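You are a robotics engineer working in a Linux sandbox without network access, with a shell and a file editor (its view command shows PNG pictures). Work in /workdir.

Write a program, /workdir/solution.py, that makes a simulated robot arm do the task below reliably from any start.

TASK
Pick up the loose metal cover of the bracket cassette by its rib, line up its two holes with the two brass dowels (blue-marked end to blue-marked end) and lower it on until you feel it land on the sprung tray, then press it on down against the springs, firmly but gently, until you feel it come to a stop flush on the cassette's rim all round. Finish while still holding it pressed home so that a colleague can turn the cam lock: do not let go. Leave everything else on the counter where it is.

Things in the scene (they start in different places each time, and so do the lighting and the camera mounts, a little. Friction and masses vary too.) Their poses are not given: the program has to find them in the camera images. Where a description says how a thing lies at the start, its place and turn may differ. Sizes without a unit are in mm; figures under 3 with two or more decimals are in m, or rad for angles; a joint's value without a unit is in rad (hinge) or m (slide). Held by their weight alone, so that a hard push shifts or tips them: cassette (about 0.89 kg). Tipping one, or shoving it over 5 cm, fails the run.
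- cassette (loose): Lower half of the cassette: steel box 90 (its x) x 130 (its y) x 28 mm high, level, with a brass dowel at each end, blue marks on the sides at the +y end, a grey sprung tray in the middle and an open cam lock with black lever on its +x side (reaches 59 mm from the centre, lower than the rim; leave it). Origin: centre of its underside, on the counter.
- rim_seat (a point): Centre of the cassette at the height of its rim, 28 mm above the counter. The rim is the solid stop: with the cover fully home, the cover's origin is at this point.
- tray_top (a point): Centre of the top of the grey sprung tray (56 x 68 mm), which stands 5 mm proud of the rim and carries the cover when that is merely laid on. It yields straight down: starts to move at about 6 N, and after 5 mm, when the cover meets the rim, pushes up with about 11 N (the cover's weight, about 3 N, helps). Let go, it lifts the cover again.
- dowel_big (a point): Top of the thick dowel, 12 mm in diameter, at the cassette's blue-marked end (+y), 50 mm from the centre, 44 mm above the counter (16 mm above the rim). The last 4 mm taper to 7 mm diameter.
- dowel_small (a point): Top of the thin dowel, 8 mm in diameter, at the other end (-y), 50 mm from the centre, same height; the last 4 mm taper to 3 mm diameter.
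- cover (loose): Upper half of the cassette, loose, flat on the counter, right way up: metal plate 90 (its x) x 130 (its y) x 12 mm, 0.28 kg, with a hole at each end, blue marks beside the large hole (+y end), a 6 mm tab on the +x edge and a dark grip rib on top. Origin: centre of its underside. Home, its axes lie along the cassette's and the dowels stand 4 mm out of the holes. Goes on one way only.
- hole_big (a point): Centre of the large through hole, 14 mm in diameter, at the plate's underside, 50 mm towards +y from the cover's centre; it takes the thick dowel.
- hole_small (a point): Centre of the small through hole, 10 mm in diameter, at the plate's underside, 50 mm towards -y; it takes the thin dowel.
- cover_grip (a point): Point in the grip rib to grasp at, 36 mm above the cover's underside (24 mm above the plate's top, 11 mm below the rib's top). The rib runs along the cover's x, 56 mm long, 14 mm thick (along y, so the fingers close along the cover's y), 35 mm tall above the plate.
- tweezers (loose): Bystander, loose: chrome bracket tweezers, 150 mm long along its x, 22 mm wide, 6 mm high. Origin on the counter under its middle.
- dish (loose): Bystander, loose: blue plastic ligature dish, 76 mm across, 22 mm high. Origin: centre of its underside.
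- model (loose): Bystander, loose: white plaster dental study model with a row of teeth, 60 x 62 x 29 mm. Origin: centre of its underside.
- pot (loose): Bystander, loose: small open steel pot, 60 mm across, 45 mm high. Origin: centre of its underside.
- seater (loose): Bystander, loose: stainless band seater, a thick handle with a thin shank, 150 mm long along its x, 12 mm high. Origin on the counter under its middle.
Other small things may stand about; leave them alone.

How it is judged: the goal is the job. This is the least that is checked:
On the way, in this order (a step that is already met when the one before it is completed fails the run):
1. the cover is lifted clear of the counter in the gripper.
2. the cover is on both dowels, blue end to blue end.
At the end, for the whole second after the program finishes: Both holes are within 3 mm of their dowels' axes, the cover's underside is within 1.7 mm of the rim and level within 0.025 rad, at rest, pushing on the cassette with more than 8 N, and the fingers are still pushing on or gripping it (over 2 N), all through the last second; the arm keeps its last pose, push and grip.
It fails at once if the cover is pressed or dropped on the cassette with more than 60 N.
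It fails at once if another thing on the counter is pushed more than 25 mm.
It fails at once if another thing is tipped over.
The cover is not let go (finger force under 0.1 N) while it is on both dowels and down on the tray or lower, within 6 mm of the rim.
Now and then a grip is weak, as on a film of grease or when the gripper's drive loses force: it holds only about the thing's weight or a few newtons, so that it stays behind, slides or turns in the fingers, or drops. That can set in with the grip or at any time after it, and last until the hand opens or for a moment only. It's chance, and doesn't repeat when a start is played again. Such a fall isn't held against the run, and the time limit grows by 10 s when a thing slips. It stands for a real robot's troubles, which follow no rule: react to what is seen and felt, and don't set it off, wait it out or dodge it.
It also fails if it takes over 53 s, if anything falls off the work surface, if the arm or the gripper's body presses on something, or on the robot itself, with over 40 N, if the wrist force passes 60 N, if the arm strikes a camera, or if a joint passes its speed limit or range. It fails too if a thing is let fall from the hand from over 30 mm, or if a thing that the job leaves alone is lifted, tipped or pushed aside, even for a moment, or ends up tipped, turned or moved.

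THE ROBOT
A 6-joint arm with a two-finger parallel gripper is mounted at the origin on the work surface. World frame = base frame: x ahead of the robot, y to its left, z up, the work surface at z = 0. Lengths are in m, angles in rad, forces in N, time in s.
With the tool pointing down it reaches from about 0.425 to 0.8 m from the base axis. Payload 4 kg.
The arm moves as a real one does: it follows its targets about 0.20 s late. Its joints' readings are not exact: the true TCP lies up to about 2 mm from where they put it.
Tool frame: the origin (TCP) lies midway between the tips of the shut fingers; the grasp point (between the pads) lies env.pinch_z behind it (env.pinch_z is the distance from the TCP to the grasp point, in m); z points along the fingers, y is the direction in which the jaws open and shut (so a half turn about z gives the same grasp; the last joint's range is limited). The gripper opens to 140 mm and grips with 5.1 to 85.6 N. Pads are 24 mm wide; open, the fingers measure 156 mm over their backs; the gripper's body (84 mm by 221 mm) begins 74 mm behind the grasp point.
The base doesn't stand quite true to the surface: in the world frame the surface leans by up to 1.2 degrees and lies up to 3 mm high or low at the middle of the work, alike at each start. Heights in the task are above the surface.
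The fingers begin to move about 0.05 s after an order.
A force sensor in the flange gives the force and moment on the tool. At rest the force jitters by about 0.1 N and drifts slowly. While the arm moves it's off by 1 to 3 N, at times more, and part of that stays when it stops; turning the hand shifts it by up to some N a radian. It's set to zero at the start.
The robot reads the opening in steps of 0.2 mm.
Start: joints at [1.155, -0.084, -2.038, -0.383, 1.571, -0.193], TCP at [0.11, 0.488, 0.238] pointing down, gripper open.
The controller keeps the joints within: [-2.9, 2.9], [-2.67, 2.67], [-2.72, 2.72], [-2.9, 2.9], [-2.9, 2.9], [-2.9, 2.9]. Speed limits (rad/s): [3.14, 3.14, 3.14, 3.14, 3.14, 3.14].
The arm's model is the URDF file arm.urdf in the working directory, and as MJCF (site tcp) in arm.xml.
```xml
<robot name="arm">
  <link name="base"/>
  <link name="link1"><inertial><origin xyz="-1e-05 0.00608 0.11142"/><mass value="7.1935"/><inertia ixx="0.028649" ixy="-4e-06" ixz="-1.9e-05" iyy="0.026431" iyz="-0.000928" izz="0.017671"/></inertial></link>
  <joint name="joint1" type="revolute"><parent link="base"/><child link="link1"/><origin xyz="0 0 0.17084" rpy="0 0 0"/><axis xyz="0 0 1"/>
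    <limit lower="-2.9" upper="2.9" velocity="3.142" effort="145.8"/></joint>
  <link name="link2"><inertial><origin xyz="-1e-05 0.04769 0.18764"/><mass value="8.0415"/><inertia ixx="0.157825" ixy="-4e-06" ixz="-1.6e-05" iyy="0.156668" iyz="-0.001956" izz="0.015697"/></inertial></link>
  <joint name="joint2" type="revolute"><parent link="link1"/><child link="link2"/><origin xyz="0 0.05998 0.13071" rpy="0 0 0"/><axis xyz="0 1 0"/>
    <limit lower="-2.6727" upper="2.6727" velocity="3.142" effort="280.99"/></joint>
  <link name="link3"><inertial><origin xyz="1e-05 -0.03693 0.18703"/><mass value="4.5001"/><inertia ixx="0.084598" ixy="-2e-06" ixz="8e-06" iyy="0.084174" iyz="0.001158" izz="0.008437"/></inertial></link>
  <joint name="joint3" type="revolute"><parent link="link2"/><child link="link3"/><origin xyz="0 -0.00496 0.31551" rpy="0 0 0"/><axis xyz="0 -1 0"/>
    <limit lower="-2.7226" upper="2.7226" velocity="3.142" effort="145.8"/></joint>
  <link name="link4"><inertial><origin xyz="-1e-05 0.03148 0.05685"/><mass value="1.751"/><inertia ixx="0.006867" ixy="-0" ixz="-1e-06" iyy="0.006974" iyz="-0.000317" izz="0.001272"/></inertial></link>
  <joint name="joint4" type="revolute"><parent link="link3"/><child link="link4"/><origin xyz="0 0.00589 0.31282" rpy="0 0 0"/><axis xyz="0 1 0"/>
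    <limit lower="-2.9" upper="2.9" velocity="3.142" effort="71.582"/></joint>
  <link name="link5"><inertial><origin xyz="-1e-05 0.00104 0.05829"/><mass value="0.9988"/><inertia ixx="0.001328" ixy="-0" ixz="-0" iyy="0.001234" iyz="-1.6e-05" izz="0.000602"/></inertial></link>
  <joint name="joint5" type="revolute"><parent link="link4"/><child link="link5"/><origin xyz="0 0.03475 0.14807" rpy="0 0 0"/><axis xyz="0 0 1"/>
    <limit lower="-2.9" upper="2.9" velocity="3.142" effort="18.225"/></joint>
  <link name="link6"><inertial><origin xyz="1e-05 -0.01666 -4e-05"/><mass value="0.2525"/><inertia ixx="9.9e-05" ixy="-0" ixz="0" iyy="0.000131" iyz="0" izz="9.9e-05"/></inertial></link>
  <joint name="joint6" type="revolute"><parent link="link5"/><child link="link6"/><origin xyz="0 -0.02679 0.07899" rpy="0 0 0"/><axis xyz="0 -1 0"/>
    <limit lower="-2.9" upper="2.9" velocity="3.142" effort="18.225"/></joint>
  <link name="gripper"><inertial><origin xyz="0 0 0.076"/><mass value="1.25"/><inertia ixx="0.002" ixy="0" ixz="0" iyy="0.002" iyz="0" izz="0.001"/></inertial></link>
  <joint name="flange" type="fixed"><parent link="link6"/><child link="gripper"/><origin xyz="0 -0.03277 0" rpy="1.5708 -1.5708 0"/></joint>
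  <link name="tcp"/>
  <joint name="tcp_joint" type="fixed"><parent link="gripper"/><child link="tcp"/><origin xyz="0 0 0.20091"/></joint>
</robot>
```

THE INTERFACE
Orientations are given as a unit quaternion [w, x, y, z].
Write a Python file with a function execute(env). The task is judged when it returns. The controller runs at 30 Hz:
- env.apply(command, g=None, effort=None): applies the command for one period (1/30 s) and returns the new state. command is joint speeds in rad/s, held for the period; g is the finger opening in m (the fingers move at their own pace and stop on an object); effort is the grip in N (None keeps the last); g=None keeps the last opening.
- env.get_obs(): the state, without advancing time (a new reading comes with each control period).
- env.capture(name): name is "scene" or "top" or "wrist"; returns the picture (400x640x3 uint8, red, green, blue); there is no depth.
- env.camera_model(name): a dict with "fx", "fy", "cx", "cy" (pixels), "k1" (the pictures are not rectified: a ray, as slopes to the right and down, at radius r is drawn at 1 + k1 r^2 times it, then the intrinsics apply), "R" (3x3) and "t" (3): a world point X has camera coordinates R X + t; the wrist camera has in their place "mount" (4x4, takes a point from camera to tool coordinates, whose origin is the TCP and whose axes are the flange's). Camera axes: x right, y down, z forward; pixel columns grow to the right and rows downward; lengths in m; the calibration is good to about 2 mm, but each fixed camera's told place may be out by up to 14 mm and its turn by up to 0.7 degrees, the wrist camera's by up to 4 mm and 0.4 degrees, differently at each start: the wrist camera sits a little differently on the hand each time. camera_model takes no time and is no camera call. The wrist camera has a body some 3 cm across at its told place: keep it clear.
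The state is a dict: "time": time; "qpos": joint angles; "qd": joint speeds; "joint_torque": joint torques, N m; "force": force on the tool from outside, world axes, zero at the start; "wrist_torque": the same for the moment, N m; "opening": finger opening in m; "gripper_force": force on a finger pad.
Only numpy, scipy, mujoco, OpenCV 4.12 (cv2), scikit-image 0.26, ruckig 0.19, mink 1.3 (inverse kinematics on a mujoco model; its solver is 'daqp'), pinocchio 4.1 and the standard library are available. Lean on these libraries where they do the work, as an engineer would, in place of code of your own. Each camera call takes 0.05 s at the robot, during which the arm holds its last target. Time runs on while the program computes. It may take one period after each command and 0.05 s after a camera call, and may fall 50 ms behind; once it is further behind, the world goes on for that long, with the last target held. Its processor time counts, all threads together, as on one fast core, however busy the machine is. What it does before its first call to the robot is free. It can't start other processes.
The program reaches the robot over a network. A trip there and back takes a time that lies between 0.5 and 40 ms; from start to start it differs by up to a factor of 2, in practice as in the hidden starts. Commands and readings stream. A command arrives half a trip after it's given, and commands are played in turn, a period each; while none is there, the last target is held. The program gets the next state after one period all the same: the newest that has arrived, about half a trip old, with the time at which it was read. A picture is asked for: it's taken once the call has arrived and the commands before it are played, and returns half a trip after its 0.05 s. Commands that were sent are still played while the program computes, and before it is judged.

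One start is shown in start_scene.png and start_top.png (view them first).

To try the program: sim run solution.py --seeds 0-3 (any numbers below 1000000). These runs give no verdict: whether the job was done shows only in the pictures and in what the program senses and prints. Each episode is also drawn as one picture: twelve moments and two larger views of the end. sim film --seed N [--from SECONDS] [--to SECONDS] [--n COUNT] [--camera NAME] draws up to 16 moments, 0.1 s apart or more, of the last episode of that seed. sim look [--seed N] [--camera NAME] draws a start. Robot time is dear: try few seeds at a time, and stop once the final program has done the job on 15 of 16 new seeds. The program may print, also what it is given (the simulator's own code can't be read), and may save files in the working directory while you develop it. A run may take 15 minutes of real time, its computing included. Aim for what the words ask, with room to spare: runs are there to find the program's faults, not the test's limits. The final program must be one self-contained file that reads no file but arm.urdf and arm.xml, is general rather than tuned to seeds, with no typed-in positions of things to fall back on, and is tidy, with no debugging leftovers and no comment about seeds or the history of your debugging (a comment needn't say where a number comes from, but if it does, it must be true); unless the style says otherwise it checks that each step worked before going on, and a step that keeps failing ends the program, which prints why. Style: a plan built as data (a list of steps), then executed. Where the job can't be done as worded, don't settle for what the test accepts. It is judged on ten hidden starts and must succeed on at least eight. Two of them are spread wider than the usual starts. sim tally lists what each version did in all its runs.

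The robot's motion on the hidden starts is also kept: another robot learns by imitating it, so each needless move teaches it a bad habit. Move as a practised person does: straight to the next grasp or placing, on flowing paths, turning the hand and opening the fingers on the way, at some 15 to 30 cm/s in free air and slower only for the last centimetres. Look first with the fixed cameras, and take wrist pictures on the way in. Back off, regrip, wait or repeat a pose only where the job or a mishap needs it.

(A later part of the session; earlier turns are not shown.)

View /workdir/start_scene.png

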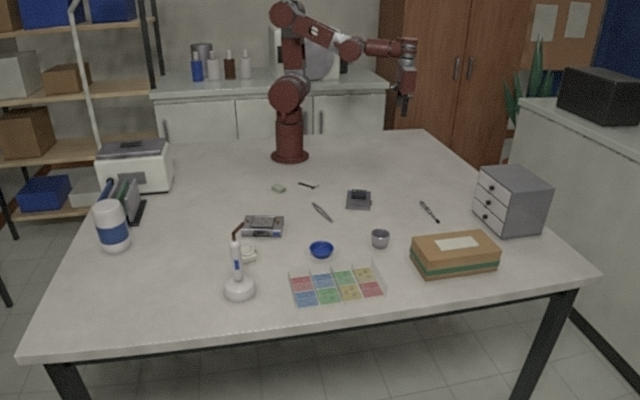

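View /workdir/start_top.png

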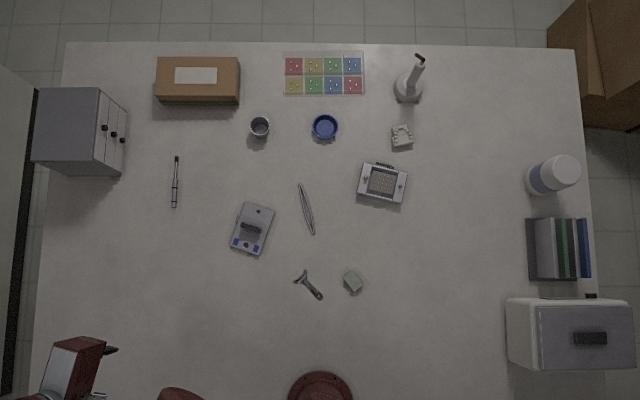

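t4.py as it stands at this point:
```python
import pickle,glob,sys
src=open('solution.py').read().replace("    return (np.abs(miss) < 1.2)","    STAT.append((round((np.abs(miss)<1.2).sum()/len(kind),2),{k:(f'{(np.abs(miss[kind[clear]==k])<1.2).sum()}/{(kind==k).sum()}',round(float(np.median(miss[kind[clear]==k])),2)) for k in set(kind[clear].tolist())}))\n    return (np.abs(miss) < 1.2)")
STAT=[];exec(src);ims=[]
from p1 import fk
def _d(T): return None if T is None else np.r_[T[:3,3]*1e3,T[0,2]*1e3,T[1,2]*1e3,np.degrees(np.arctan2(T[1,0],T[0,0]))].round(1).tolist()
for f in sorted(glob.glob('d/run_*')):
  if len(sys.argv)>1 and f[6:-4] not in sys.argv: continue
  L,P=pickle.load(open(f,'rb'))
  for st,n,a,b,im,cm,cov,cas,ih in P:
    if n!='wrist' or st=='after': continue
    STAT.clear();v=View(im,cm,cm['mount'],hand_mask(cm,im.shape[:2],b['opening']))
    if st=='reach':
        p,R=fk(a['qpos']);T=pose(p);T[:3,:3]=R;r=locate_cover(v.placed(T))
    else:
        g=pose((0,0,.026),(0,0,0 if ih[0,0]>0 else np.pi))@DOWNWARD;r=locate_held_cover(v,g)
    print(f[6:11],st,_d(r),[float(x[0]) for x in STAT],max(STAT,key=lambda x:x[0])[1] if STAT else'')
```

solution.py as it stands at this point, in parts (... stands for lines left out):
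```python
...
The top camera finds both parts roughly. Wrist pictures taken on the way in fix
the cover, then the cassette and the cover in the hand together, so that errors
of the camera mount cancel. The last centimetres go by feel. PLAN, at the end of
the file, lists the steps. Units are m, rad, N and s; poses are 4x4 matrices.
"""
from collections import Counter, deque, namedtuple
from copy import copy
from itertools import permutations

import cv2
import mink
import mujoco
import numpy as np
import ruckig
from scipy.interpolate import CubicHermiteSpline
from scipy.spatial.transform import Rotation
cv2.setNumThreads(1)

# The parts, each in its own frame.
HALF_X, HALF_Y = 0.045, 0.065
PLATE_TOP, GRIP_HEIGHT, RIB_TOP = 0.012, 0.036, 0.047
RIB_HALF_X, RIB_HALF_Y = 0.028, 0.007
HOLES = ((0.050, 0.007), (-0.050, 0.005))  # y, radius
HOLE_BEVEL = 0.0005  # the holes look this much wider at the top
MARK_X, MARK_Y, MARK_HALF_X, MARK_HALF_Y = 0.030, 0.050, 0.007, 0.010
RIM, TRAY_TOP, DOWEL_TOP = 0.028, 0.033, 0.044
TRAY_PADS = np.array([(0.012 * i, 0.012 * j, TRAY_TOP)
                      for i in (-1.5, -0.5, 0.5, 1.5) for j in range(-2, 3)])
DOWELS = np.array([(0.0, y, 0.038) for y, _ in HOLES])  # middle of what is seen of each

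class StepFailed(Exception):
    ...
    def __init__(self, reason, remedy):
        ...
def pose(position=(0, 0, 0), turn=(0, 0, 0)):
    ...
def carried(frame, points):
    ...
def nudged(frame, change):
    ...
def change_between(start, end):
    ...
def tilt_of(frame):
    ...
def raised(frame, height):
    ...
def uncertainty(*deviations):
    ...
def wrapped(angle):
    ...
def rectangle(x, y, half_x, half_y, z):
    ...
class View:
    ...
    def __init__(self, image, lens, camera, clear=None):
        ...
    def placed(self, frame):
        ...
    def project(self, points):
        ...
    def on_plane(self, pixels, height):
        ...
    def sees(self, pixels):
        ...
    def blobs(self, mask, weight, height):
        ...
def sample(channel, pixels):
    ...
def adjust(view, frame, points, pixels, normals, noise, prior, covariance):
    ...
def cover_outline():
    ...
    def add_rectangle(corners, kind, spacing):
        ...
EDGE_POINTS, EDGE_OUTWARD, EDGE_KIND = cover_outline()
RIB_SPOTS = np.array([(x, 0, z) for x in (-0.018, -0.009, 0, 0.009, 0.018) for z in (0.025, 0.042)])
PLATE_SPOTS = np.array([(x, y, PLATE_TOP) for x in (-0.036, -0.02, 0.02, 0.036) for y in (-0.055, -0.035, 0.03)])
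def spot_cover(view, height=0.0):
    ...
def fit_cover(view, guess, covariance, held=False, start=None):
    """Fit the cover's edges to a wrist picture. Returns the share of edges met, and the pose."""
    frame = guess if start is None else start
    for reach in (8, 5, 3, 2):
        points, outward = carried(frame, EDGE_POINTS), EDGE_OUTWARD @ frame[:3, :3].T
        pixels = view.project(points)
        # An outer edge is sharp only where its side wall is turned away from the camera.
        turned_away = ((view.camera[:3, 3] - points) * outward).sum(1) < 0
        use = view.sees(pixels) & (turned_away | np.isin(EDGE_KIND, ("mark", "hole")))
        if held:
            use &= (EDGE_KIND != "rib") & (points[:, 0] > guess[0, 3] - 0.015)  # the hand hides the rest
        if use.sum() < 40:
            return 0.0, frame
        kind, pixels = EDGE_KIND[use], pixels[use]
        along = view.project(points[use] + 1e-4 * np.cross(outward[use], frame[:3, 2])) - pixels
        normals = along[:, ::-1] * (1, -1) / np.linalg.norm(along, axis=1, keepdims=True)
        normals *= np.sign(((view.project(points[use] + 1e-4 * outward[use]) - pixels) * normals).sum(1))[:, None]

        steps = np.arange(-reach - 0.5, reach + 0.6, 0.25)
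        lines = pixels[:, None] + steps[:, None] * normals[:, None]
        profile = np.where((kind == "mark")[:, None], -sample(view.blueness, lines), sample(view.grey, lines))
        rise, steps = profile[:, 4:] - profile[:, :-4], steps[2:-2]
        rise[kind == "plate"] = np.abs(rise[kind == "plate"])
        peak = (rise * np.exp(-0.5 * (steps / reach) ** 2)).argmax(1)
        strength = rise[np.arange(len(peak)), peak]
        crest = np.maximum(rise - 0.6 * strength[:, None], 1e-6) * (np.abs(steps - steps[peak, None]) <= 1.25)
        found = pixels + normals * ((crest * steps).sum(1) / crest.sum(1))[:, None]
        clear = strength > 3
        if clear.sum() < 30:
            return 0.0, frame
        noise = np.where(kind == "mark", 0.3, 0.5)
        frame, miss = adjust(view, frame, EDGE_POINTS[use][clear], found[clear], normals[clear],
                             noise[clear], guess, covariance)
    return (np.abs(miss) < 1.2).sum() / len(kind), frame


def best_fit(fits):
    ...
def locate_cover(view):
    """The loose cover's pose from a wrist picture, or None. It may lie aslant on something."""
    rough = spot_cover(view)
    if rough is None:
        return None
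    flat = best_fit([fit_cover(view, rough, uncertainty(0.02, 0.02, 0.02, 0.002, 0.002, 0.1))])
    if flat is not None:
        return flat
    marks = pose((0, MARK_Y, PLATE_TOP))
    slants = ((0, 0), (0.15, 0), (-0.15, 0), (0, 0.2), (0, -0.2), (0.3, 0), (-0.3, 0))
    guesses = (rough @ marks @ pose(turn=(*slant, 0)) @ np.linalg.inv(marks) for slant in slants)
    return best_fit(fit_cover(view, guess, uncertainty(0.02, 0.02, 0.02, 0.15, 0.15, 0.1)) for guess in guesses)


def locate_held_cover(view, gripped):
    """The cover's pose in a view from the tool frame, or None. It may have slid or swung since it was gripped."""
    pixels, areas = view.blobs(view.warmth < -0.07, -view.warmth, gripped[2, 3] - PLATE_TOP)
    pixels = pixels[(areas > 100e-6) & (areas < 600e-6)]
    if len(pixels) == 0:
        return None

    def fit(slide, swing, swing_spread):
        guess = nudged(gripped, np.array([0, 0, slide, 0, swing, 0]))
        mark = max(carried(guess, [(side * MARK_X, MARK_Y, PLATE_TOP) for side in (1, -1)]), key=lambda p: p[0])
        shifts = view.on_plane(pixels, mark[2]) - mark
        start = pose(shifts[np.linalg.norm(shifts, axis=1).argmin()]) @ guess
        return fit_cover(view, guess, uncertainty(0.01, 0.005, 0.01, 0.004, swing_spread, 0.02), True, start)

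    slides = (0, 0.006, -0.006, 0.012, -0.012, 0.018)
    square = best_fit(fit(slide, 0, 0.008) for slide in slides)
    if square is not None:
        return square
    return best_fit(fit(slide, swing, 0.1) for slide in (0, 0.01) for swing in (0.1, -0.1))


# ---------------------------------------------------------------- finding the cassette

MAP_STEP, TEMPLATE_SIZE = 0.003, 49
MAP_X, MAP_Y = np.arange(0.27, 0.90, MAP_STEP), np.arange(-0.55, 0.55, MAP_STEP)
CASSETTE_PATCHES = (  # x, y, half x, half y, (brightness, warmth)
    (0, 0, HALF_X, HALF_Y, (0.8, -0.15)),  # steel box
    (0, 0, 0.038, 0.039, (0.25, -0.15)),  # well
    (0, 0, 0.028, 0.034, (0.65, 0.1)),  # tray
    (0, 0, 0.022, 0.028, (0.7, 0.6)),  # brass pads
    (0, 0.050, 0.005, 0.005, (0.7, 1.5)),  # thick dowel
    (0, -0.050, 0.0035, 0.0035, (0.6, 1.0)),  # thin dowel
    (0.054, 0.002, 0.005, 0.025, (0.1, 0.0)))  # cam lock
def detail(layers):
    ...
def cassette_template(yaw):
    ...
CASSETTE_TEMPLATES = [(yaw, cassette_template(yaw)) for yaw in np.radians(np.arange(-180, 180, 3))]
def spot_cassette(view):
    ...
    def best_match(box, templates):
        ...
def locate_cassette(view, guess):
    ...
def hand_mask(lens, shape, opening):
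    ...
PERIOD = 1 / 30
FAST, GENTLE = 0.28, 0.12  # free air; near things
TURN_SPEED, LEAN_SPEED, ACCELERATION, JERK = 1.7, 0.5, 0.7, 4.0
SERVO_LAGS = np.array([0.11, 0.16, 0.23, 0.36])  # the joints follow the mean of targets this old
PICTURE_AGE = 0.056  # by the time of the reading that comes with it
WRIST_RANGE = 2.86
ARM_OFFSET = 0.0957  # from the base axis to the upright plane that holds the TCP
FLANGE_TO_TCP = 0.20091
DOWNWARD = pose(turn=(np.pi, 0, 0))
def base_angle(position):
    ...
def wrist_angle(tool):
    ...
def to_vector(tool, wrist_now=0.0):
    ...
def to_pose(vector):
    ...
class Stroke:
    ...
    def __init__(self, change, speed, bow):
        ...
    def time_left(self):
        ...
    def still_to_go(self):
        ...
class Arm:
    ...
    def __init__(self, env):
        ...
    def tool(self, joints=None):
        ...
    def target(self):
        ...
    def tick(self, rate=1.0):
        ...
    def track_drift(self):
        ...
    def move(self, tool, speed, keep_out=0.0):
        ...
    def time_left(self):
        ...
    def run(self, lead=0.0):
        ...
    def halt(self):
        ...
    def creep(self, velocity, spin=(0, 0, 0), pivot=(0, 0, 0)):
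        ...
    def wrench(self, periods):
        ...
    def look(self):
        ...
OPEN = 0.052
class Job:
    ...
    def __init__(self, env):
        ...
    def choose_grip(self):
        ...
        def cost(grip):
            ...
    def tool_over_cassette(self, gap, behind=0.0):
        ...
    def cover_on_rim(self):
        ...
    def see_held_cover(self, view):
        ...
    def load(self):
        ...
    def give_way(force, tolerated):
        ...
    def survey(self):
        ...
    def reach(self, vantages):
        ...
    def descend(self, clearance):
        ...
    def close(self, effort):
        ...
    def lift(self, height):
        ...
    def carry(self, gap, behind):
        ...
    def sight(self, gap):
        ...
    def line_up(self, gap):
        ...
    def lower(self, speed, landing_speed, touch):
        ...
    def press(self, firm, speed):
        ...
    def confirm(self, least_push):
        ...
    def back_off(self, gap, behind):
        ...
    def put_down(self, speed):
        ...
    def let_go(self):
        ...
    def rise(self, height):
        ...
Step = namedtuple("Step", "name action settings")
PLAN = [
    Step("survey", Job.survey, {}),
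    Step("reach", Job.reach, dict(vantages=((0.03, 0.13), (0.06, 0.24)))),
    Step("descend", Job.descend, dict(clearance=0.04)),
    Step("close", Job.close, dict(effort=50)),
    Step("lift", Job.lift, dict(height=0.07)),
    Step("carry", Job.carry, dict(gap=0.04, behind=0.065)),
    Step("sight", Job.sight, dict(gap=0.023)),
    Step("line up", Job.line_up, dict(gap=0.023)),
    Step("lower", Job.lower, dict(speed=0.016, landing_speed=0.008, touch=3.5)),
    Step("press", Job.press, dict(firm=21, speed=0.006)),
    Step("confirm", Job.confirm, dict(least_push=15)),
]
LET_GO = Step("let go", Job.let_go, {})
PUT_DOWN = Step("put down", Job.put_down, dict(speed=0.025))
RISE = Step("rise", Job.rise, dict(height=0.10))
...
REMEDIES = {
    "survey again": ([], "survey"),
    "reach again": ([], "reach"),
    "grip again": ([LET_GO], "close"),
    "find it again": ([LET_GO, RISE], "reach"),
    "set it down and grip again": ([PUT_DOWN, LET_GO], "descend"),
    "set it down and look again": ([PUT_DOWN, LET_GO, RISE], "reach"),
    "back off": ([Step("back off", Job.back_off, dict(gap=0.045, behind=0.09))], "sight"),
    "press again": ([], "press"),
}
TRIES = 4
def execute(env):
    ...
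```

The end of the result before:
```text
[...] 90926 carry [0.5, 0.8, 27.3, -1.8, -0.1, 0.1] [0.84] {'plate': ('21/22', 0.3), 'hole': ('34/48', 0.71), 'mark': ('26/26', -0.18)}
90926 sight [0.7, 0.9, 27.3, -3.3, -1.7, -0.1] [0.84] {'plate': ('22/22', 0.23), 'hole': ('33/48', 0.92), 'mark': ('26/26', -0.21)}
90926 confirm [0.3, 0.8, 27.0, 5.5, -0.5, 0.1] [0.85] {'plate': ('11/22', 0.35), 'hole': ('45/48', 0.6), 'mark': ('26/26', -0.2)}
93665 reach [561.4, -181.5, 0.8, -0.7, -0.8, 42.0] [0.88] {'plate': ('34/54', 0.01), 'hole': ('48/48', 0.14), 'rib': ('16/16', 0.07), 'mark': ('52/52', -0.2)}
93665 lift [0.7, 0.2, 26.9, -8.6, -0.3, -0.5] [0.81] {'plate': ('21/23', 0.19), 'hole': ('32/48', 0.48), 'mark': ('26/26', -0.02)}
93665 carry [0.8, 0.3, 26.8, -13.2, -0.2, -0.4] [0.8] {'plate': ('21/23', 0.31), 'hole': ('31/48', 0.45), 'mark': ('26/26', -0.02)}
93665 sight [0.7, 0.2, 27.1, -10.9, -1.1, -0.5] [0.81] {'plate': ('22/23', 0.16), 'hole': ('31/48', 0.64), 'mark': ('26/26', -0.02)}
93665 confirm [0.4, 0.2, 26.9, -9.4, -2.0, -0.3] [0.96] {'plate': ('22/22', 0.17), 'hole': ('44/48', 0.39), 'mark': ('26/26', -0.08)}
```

```bash
cd /workdir; python - <<'E'
exec(open('ed.py').read())
rep("HOLE_BEVEL = 0.0005","HOLE_BEVEL = 0.0007")
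between('''        use = view.sees(pixels) & (turned''','''        if use.sum() < 40''','''        use = view.sees(pixels) & (turned_away | np.isin(EDGE_KIND, ("mark",) if held else ("mark", "hole")))
        if held:
            use &= (EDGE_KIND != "rib") & (points[:, 0] > guess[0, 3] - 0.015)  # the hand hides the rest
''')
rep("# An outer edge is sharp only where its side wall is turned away from the camera.","# Edges that face the camera blur into their side wall, or into the light through a lifted hole.")
between("    flat = best_fit(","def locate_held",'''    marks = pose((0, MARK_Y, PLATE_TOP))

    def fit(slant, spread):
        guess = rough @ marks @ pose(turn=(*slant, 0)) @ np.linalg.inv(marks)
        return fit_cover(view, guess, uncertainty(0.02, 0.02, 0.02, spread, spread, 0.1))

    slants = ((0, 0), (0.15, 0), (-0.15, 0), (0, 0.2), (0, -0.2), (0.3, 0), (-0.3, 0))
    return best_fit(starmap(fit, [((0, 0), 0.002)] + [(slant, 0.15) for slant in slants]))


''')
between("    slides = (0, 0.006","# ---------------------------------------------------------------- finding the cassette",'''    slid = [(slide, 0, 0.008) for slide in (0, 0.006, -0.006, 0.012, -0.012, 0.018)]
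    swung = [(slide, swing, 0.1) for slide in (0, 0.01) for swing in (0.1, -0.1)]
    return best_fit(starmap(fit, slid + swung))


''')
rep("import permutations","import permutations, starmap")
save()
E
python t4.py | cut -c1-170 | grep -v reach; rm d/run_*; sim run dev.py --seeds 5,7-11 || sim run dev.py --seeds 7-12
```

```text
10849 lift [0.3, -2.5, 28.2, -8.2, -1.7, -0.2] [0.9] {'plate': ('15/22', 0.24), 'mark': ('26/26', -0.04), 'hole': ('25/25', -0.09)}
10849 carry [0.1, -2.8, 28.2, -4.7, -0.2, -0.1] [0.95] {'plate': ('19/22', 0.25), 'mark': ('26/26', -0.21), 'hole': ('24/25', -0.26)}
10849 sight [0.1, -2.8, 28.1, 1.7, 0.5, -0.2] [0.96] {'plate': ('19/22', 0.19), 'mark': ('26/26', -0.32), 'hole': ('25/25', -0.12)}
10849 confirm [-0.2, -2.8, 27.8, 5.0, 0.8, -0.0] [0.93] {'plate': ('21/22', 0.16), 'mark': ('26/26', -0.26), 'hole': ('21/25', -0.15)}
71337 lift [-0.3, 1.1, 27.1, -15.3, -3.6, -0.1] [0.93] {'plate': ('19/22', 0.21), 'mark': ('26/26', -0.09), 'hole': ('23/25', -0.6)}
71337 carry [-0.1, 1.1, 26.9, -7.5, 2.7, -0.3] [0.95] {'plate': ('21/22', 0.51), 'mark': ('26/26', -0.25), 'hole': ('22/25', -0.2)}
71337 sight [-0.3, 1.1, 27.1, -1.4, 1.4, -0.4] [0.93] {'plate': ('20/22', 0.26), 'mark': ('26/26', -0.08), 'hole': ('22/25', -0.3)}
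71337 confirm [-0.6, 1.1, 26.5, 5.1, -0.4, -0.1] [0.92] {'plate': ('21/22', 0.12), 'mark': ('26/26', -0.22), 'hole': ('20/25', 0.04)}
72476 lift [0.8, 1.0, 26.3, -16.0, -2.3, 0.1] [0.97] {'plate': ('21/22', 0.17), 'mark': ('26/26', -0.03), 'hole': ('24/25', -0.4)}
72476 carry [0.8, 1.0, 25.8, -9.7, -0.7, 0.1] [0.95] {'plate': ('21/22', 0.26), 'mark': ('26/26', -0.32), 'hole': ('22/25', -0.37)}
72476 sight [0.8, 1.0, 25.6, -4.9, 1.9, 0.0] [0.99] {'plate': ('22/22', 0.37), 'mark': ('26/26', -0.41), 'hole': ('24/25', -0.24)}
72476 confirm [-0.7, 1.1, 13.9, -4.0, 0.4, 0.1] [0.96] {'plate': ('22/22', 0.25), 'mark': ('25/26', -0.31), 'hole': ('23/25', -0.29)}
72476 lift [0.3, 1.1, 25.7, -15.5, -2.0, 0.2] [0.93] {'plate': ('18/22', 0.15), 'mark': ('26/26', -0.09), 'hole': ('24/25', -0.36)}
72476 carry [0.5, 1.1, 25.1, -11.2, -1.3, 0.2] [0.96] {'plate': ('20/22', 0.29), 'mark': ('26/26', -0.25), 'hole': ('24/25', -0.33)}
72476 sight [0.4, 1.0, 24.8, -3.5, 1.8, 0.1] [1.0] {'plate': ('22/22', 0.3), 'mark': ('26/26', -0.38), 'hole': ('25/25', -0.34)}
72476 sight [0.4, 1.0, 24.7, -4.9, 1.9, 0.1] [0.99] {'plate': ('22/22', 0.34), 'mark': ('25/26', -0.39), 'hole': ('25/25', -0.33)}
72476 lift [0.3, 1.1, 25.5, -14.6, -2.7, 0.2] [0.95] {'plate': ('19/22', 0.15), 'mark': ('26/26', -0.07), 'hole': ('24/25', -0.4)}
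72476 carry [0.4, 1.1, 25.1, -10.9, -1.6, 0.2] [0.96] {'plate': ('20/22', 0.28), 'mark': ('26/26', -0.3), 'hole': ('24/25', -0.3)}
72476 sight [0.4, 1.1, 24.8, -3.7, 2.2, 0.1] [1.0] {'plate': ('22/22', 0.35), 'mark': ('26/26', -0.41), 'hole': ('25/25', -0.37)}
72476 confirm [0.2, 1.1, 24.6, -2.6, 0.9, 0.3] [0.97] {'plate': ('20/22', 0.3), 'mark': ('26/26', -0.41), 'hole': ('25/25', -0.36)}
79276 lift [1.0, 1.4, 26.2, -8.3, -0.3, -0.2] [0.99] {'plate': ('23/23', 0.17), 'mark': ('26/26', -0.14), 'hole': ('24/25', -0.15)}
79276 carry [0.6, 1.2, 25.8, 3.2, -0.7, 0.0] [0.97] {'plate': ('20/22', 0.21), 'mark': ('26/26', -0.21), 'hole': ('25/25', 0.03)}
79276 sight [0.5, 1.3, 26.1, -3.2, -3.4, 0.1] [0.97] {'plate': ('22/22', 0.14), 'mark': ('26/26', -0.18), 'hole': ('23/25', -0.17)}
79276 confirm [0.2, 1.3, 26.0, 2.8, -1.2, 0.1] [1.0] {'plate': ('22/22', 0.2), 'mark': ('26/26', -0.15), 'hole': ('25/25', -0.19)}
81535 lift [1.6, 0.2, 27.3, -3.0, 0.9, -0.1] [0.96] {'plate': ('24/24', 0.11), 'mark': ('26/26', -0.11), 'hole': ('22/25', 0.12)}
81535 carry [1.2, 0.2, 27.2, -2.6, -0.7, 0.1] [1.0] {'plate': ('24/24', 0.12), 'mark': ('26/26', -0.04), 'hole': ('25/25', -0.24)}
81535 sight [1.1, 0.2, 27.3, -3.8, -2.0, 0.1] [0.95] {'plate': ('19/23', 0.12), 'mark': ('26/26', -0.03), 'hole': ('25/25', -0.29)}
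81535 confirm [1.0, 0.2, 30.2, 2.1, -0.6, -0.0] [0.92] {'plate': ('17/23', 0.19), 'mark': ('26/26', -0.04), 'hole': ('25/25', 0.02)}
90926 lift [0.3, 0.9, 27.0, -2.3, -3.5, 0.3] [0.88] {'plate': ('14/22', 0.08), 'mark': ('26/26', -0.11), 'hole': ('24/25', 0.11)}
90926 carry [0.5, 0.8, 27.2, -1.6, 0.4, 0.1] [0.97] {'plate': ('21/22', 0.2), 'mark': ('26/26', -0.28), 'hole': ('24/25', -0.08)}
90926 sight [0.4, 0.8, 27.5, -8.8, -2.3, 0.1] [1.0] {'plate': ('22/22', 0.33), 'mark': ('26/26', -0.12), 'hole': ('25/25', -0.17)}
90926 confirm [0.0, 0.8, 27.1, 4.0, -0.8, 0.2] [0.81] {'plate': ('10/22', 0.28), 'mark': ('26/26', -0.24), 'hole': ('23/25', -0.13)}
93665 lift [0.5, 0.1, 27.0, -9.1, -0.2, -0.4] [0.97] {'plate': ('21/22', 0.22), 'mark': ('26/26', -0.05), 'hole': ('24/25', -0.37)}
93665 carry [0.5, 0.3, 26.7, -17.4, -1.3, -0.2] [0.9] {'plate': ('18/22', 0.32), 'mark': ('26/26', -0.04), 'hole': ('22/25', -0.57)}
93665 sight [0.4, 0.1, 27.0, -12.0, -2.2, -0.3] [0.96] {'plate': ('22/22', 0.15), 'mark': ('26/26', -0.02), 'hole': ('22/25', -0.44)}
93665 confirm [0.2, 0.1, 26.9, -11.6, -1.8, -0.2] [1.0] {'plate': ('22/22', 0.17), 'mark': ('26/26', -0.06), 'hole': ('25/25', -0.23)}
seed 5: ran (14.51 s, 0.14 s of it while the program computed)
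  peaks (forces smoothed over 0.04 s; joint_speed as a share of its limit): {'wrist_N': 21.05, 'joint_speed': 0.46}
  printed:
    0.00 survey [618.4, -173.6, 0.0, 0.0, 0.0, 65.3] [477.0, 182.0, 0.0, 0.0, -0.0, -15.0]
    3.76 reach [626.4, -172.6, -3.7, 0.6, -0.9, 66.3]
    6.30 lift [0.9, 1.0, 26.0, -14.4, -0.8, 0.1]
    8.20 carry [484.9, 183.0, 0.0, 0.0, -0.0, -15.0]
    8.57 sight [483.5, 181.7, -1.1, -3.3, -2.4, -12.0] [0.9, 0.9, 28.1, -6.7, 0.8, 0.1]
    Cover home (seen 0.5 mm from the rim), held down with 22.6 N.
    12.05 confirm [0.6, 1.0, 27.8, -3.4, 0.8, 0.2] [2.4, 0.8, 0.5, 1.6, -4.6, -0.1]
    after [[-6.1, -0.94, 22.62], [-0.02, 0.32, 0.03]] 50.0
    d/run_72476.pkl
seed 7: ran (14.07 s, 0.14 s of it while the program computed)
  peaks (forces smoothed over 0.04 s; joint_speed as a share of its limit): {'wrist_N': 17.75, 'joint_speed': 0.43}
  printed:
    0.00 survey [495.4, -62.7, 0.0, 0.0, 0.0, 41.6] [591.0, 269.0, 0.0, 0.0, -0.0, -15.0]
    3.28 reach [496.7, -61.7, 0.1, -1.8, 0.9, 42.0]
    5.84 lift [0.9, -0.8, 25.5, -9.2, -0.1, -0.4]
    7.47 carry [592.3, 270.1, 0.0, 0.0, -0.0, -15.0]
    7.87 sight [594.1, 271.2, 2.1, -6.5, -1.1, -15.3] [0.9, -0.8, 25.5, -11.1, -2.5, -0.4]
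    Cover home (seen -0.1 mm from the rim), held down with 20.1 N.
    11.59 confirm [0.8, -0.6, 25.5, -12.6, -2.5, -0.3] [3.2, 1.4, -0.1, -10.9, -3.4, -0.1]
    after [[-4.54, -1.68, 20.39], [-0.02, 0.29, -0.01]] 50.0
    d/run_78656.pkl
seed 8: ran (14.17 s, 0.14 s of it while the program computed)
  peaks (forces smoothed over 0.04 s; joint_speed as a share of its limit): {'wrist_N': 19.42, 'joint_speed': 0.44}
  printed:
    0.00 survey [640.9, 293.9, 0.0, 0.0, 0.0, -141.7] [483.0, -151.0, 0.0, 0.0, 0.0, 15.0]
    2.62 reach [637.7, 299.5, 2.2, -0.2, 1.7, -140.9]
    5.34 lift [-1.7, -1.1, 26.4, -9.4, 1.7, -179.6]
    7.81 carry [479.8, -145.5, 0.0, 0.0, 0.0, 15.0]
    8.18 sight [485.1, -143.0, -1.4, 1.1, -3.2, 16.6] [-1.1, -1.2, 26.4, -13.2, 0.7, -179.4]
    Cover home (seen -0.3 mm from the rim), held down with 20.2 N.
    11.72 confirm [-1.0, -1.0, 26.3, -15.9, 1.1, -179.4] [1.7, -2.4, -0.3, 1.9, 6.2, 0.0]
    after [[-5.1, 1.73, 21.13], [0.23, 0.14, 0.01]] 50.0
    d/run_94291.pkl
seed 9: ran (16.6 s, 0.14 s of it while the program computed)
  peaks (forces smoothed over 0.04 s; joint_speed as a share of its limit): {'wrist_N': 20.14, 'joint_speed': 0.53}
  printed:
    0.00 survey [566.6, -183.0, 0.0, 0.0, 0.0, 141.3] [477.0, 353.0, 0.0, 0.0, 0.0, 15.0]
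    4.56 reach [555.1, -188.7, -2.3, -0.7, -1.9, 142.0]
    7.50 lift [1.1, 2.0, 24.5, -12.6, -0.3, -0.3]
    9.83 carry [465.5, 347.3, 0.0, 0.0, 0.0, 15.0]
    10.21 sight [464.6, 343.4, 2.6, -0.2, -2.7, 16.2] [0.9, 1.7, 24.2, -9.9, -1.7, -0.1]
    Cover home (seen 0.1 mm from the rim), held down with 21.4 N.
    14.15 confirm [0.7, 1.9, 23.9, -5.0, -0.2, 0.0] [4.4, 0.3, 0.1, -16.9, -2.8, -0.1]
    after [[-4.66, -2.12, 21.66], [-0.13, 0.22, 0.02]] 50.0
    d/run_19491.pkl
seed 10: ran (13.71 s, 0.14 s of it while the program computed)
  peaks (forces smoothed over 0.04 s; joint_speed as a share of its limit): {'wrist_N': 18.34, 'joint_speed': 0.51}
  printed:
    0.00 survey [602.2, 117.6, 0.0, 0.0, 0.0, -101.0] [579.0, -241.0, 0.0, 0.0, -0.0, -21.0]
    2.79 reach [607.2, 119.6, 1.6, -0.5, -1.3, -99.7]
    5.38 lift [1.8, -2.5, 29.4, -9.0, -0.9, -0.4]
    7.01 carry [583.9, -239.0, 0.0, 0.0, -0.0, -21.0]
    7.39 sight [584.3, -239.5, -3.9, -1.2, -3.0, -19.7] [1.6, -2.7, 29.4, -1.8, -0.5, -0.3]
    Cover home (seen -0.2 mm from the rim), held down with 20.0 N.
    11.24 confirm [1.3, -2.8, 29.1, 5.1, 1.4, -0.1] [3.4, -0.5, -0.2, -2.5, 0.7, -0.2]
    after [[-4.33, 2.1, 19.7], [0.07, 0.06, -0.01]] 50.0
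    d/run_84475.pkl
seed 11: ran (13.87 s, 0.14 s of it while the program computed)
  peaks (forces smoothed over 0.04 s; joint_speed as a share of its limit): {'wrist_N': 20.51, 'joint_speed': 0.21}
  printed:
    0.00 survey [466.2, 339.7, 0.0, 0.0, 0.0, 46.1] [435.0, -310.0, 0.0, 0.0, -0.0, -27.0]
    1.99 reach [483.9, 335.9, -1.8, -0.8, 2.1, 46.2]
    4.81 lift [-1.1, 1.6, 24.2, -11.7, -2.8, 0.1]
    7.44 carry [452.7, -313.8, 0.0, 0.0, -0.0, -27.0]
    7.82 sight [445.5, -312.9, -4.6, -1.1, 1.0, -26.7] [-0.9, 1.7, 24.0, -14.4, -5.5, -0.0]
    Cover home (seen -0.1 mm from the rim), held down with 21.9 N.
    11.40 confirm [-1.1, 1.6, 23.7, -4.6, -3.2, 0.0] [2.9, -0.6, -0.1, -0.7, 1.5, 0.0]
    after [[-3.85, 2.97, 22.4], [0.19, 0.15, 0.01]] 50.0
    d/run_5067.pkl
seed 5 drawn, picture: /workdir/pics/film_29_5.png
seed 7 drawn, picture: /workdir/pics/film_29_7.png
seed 8 drawn, picture: /workdir/pics/film_29_8.png
seed 9 drawn, picture: /workdir/pics/film_29_9.png
seed 10 drawn, picture: /workdir/pics/film_29_10.png
seed 11 drawn, picture: /workdir/pics/film_29_11.png
6 run
```

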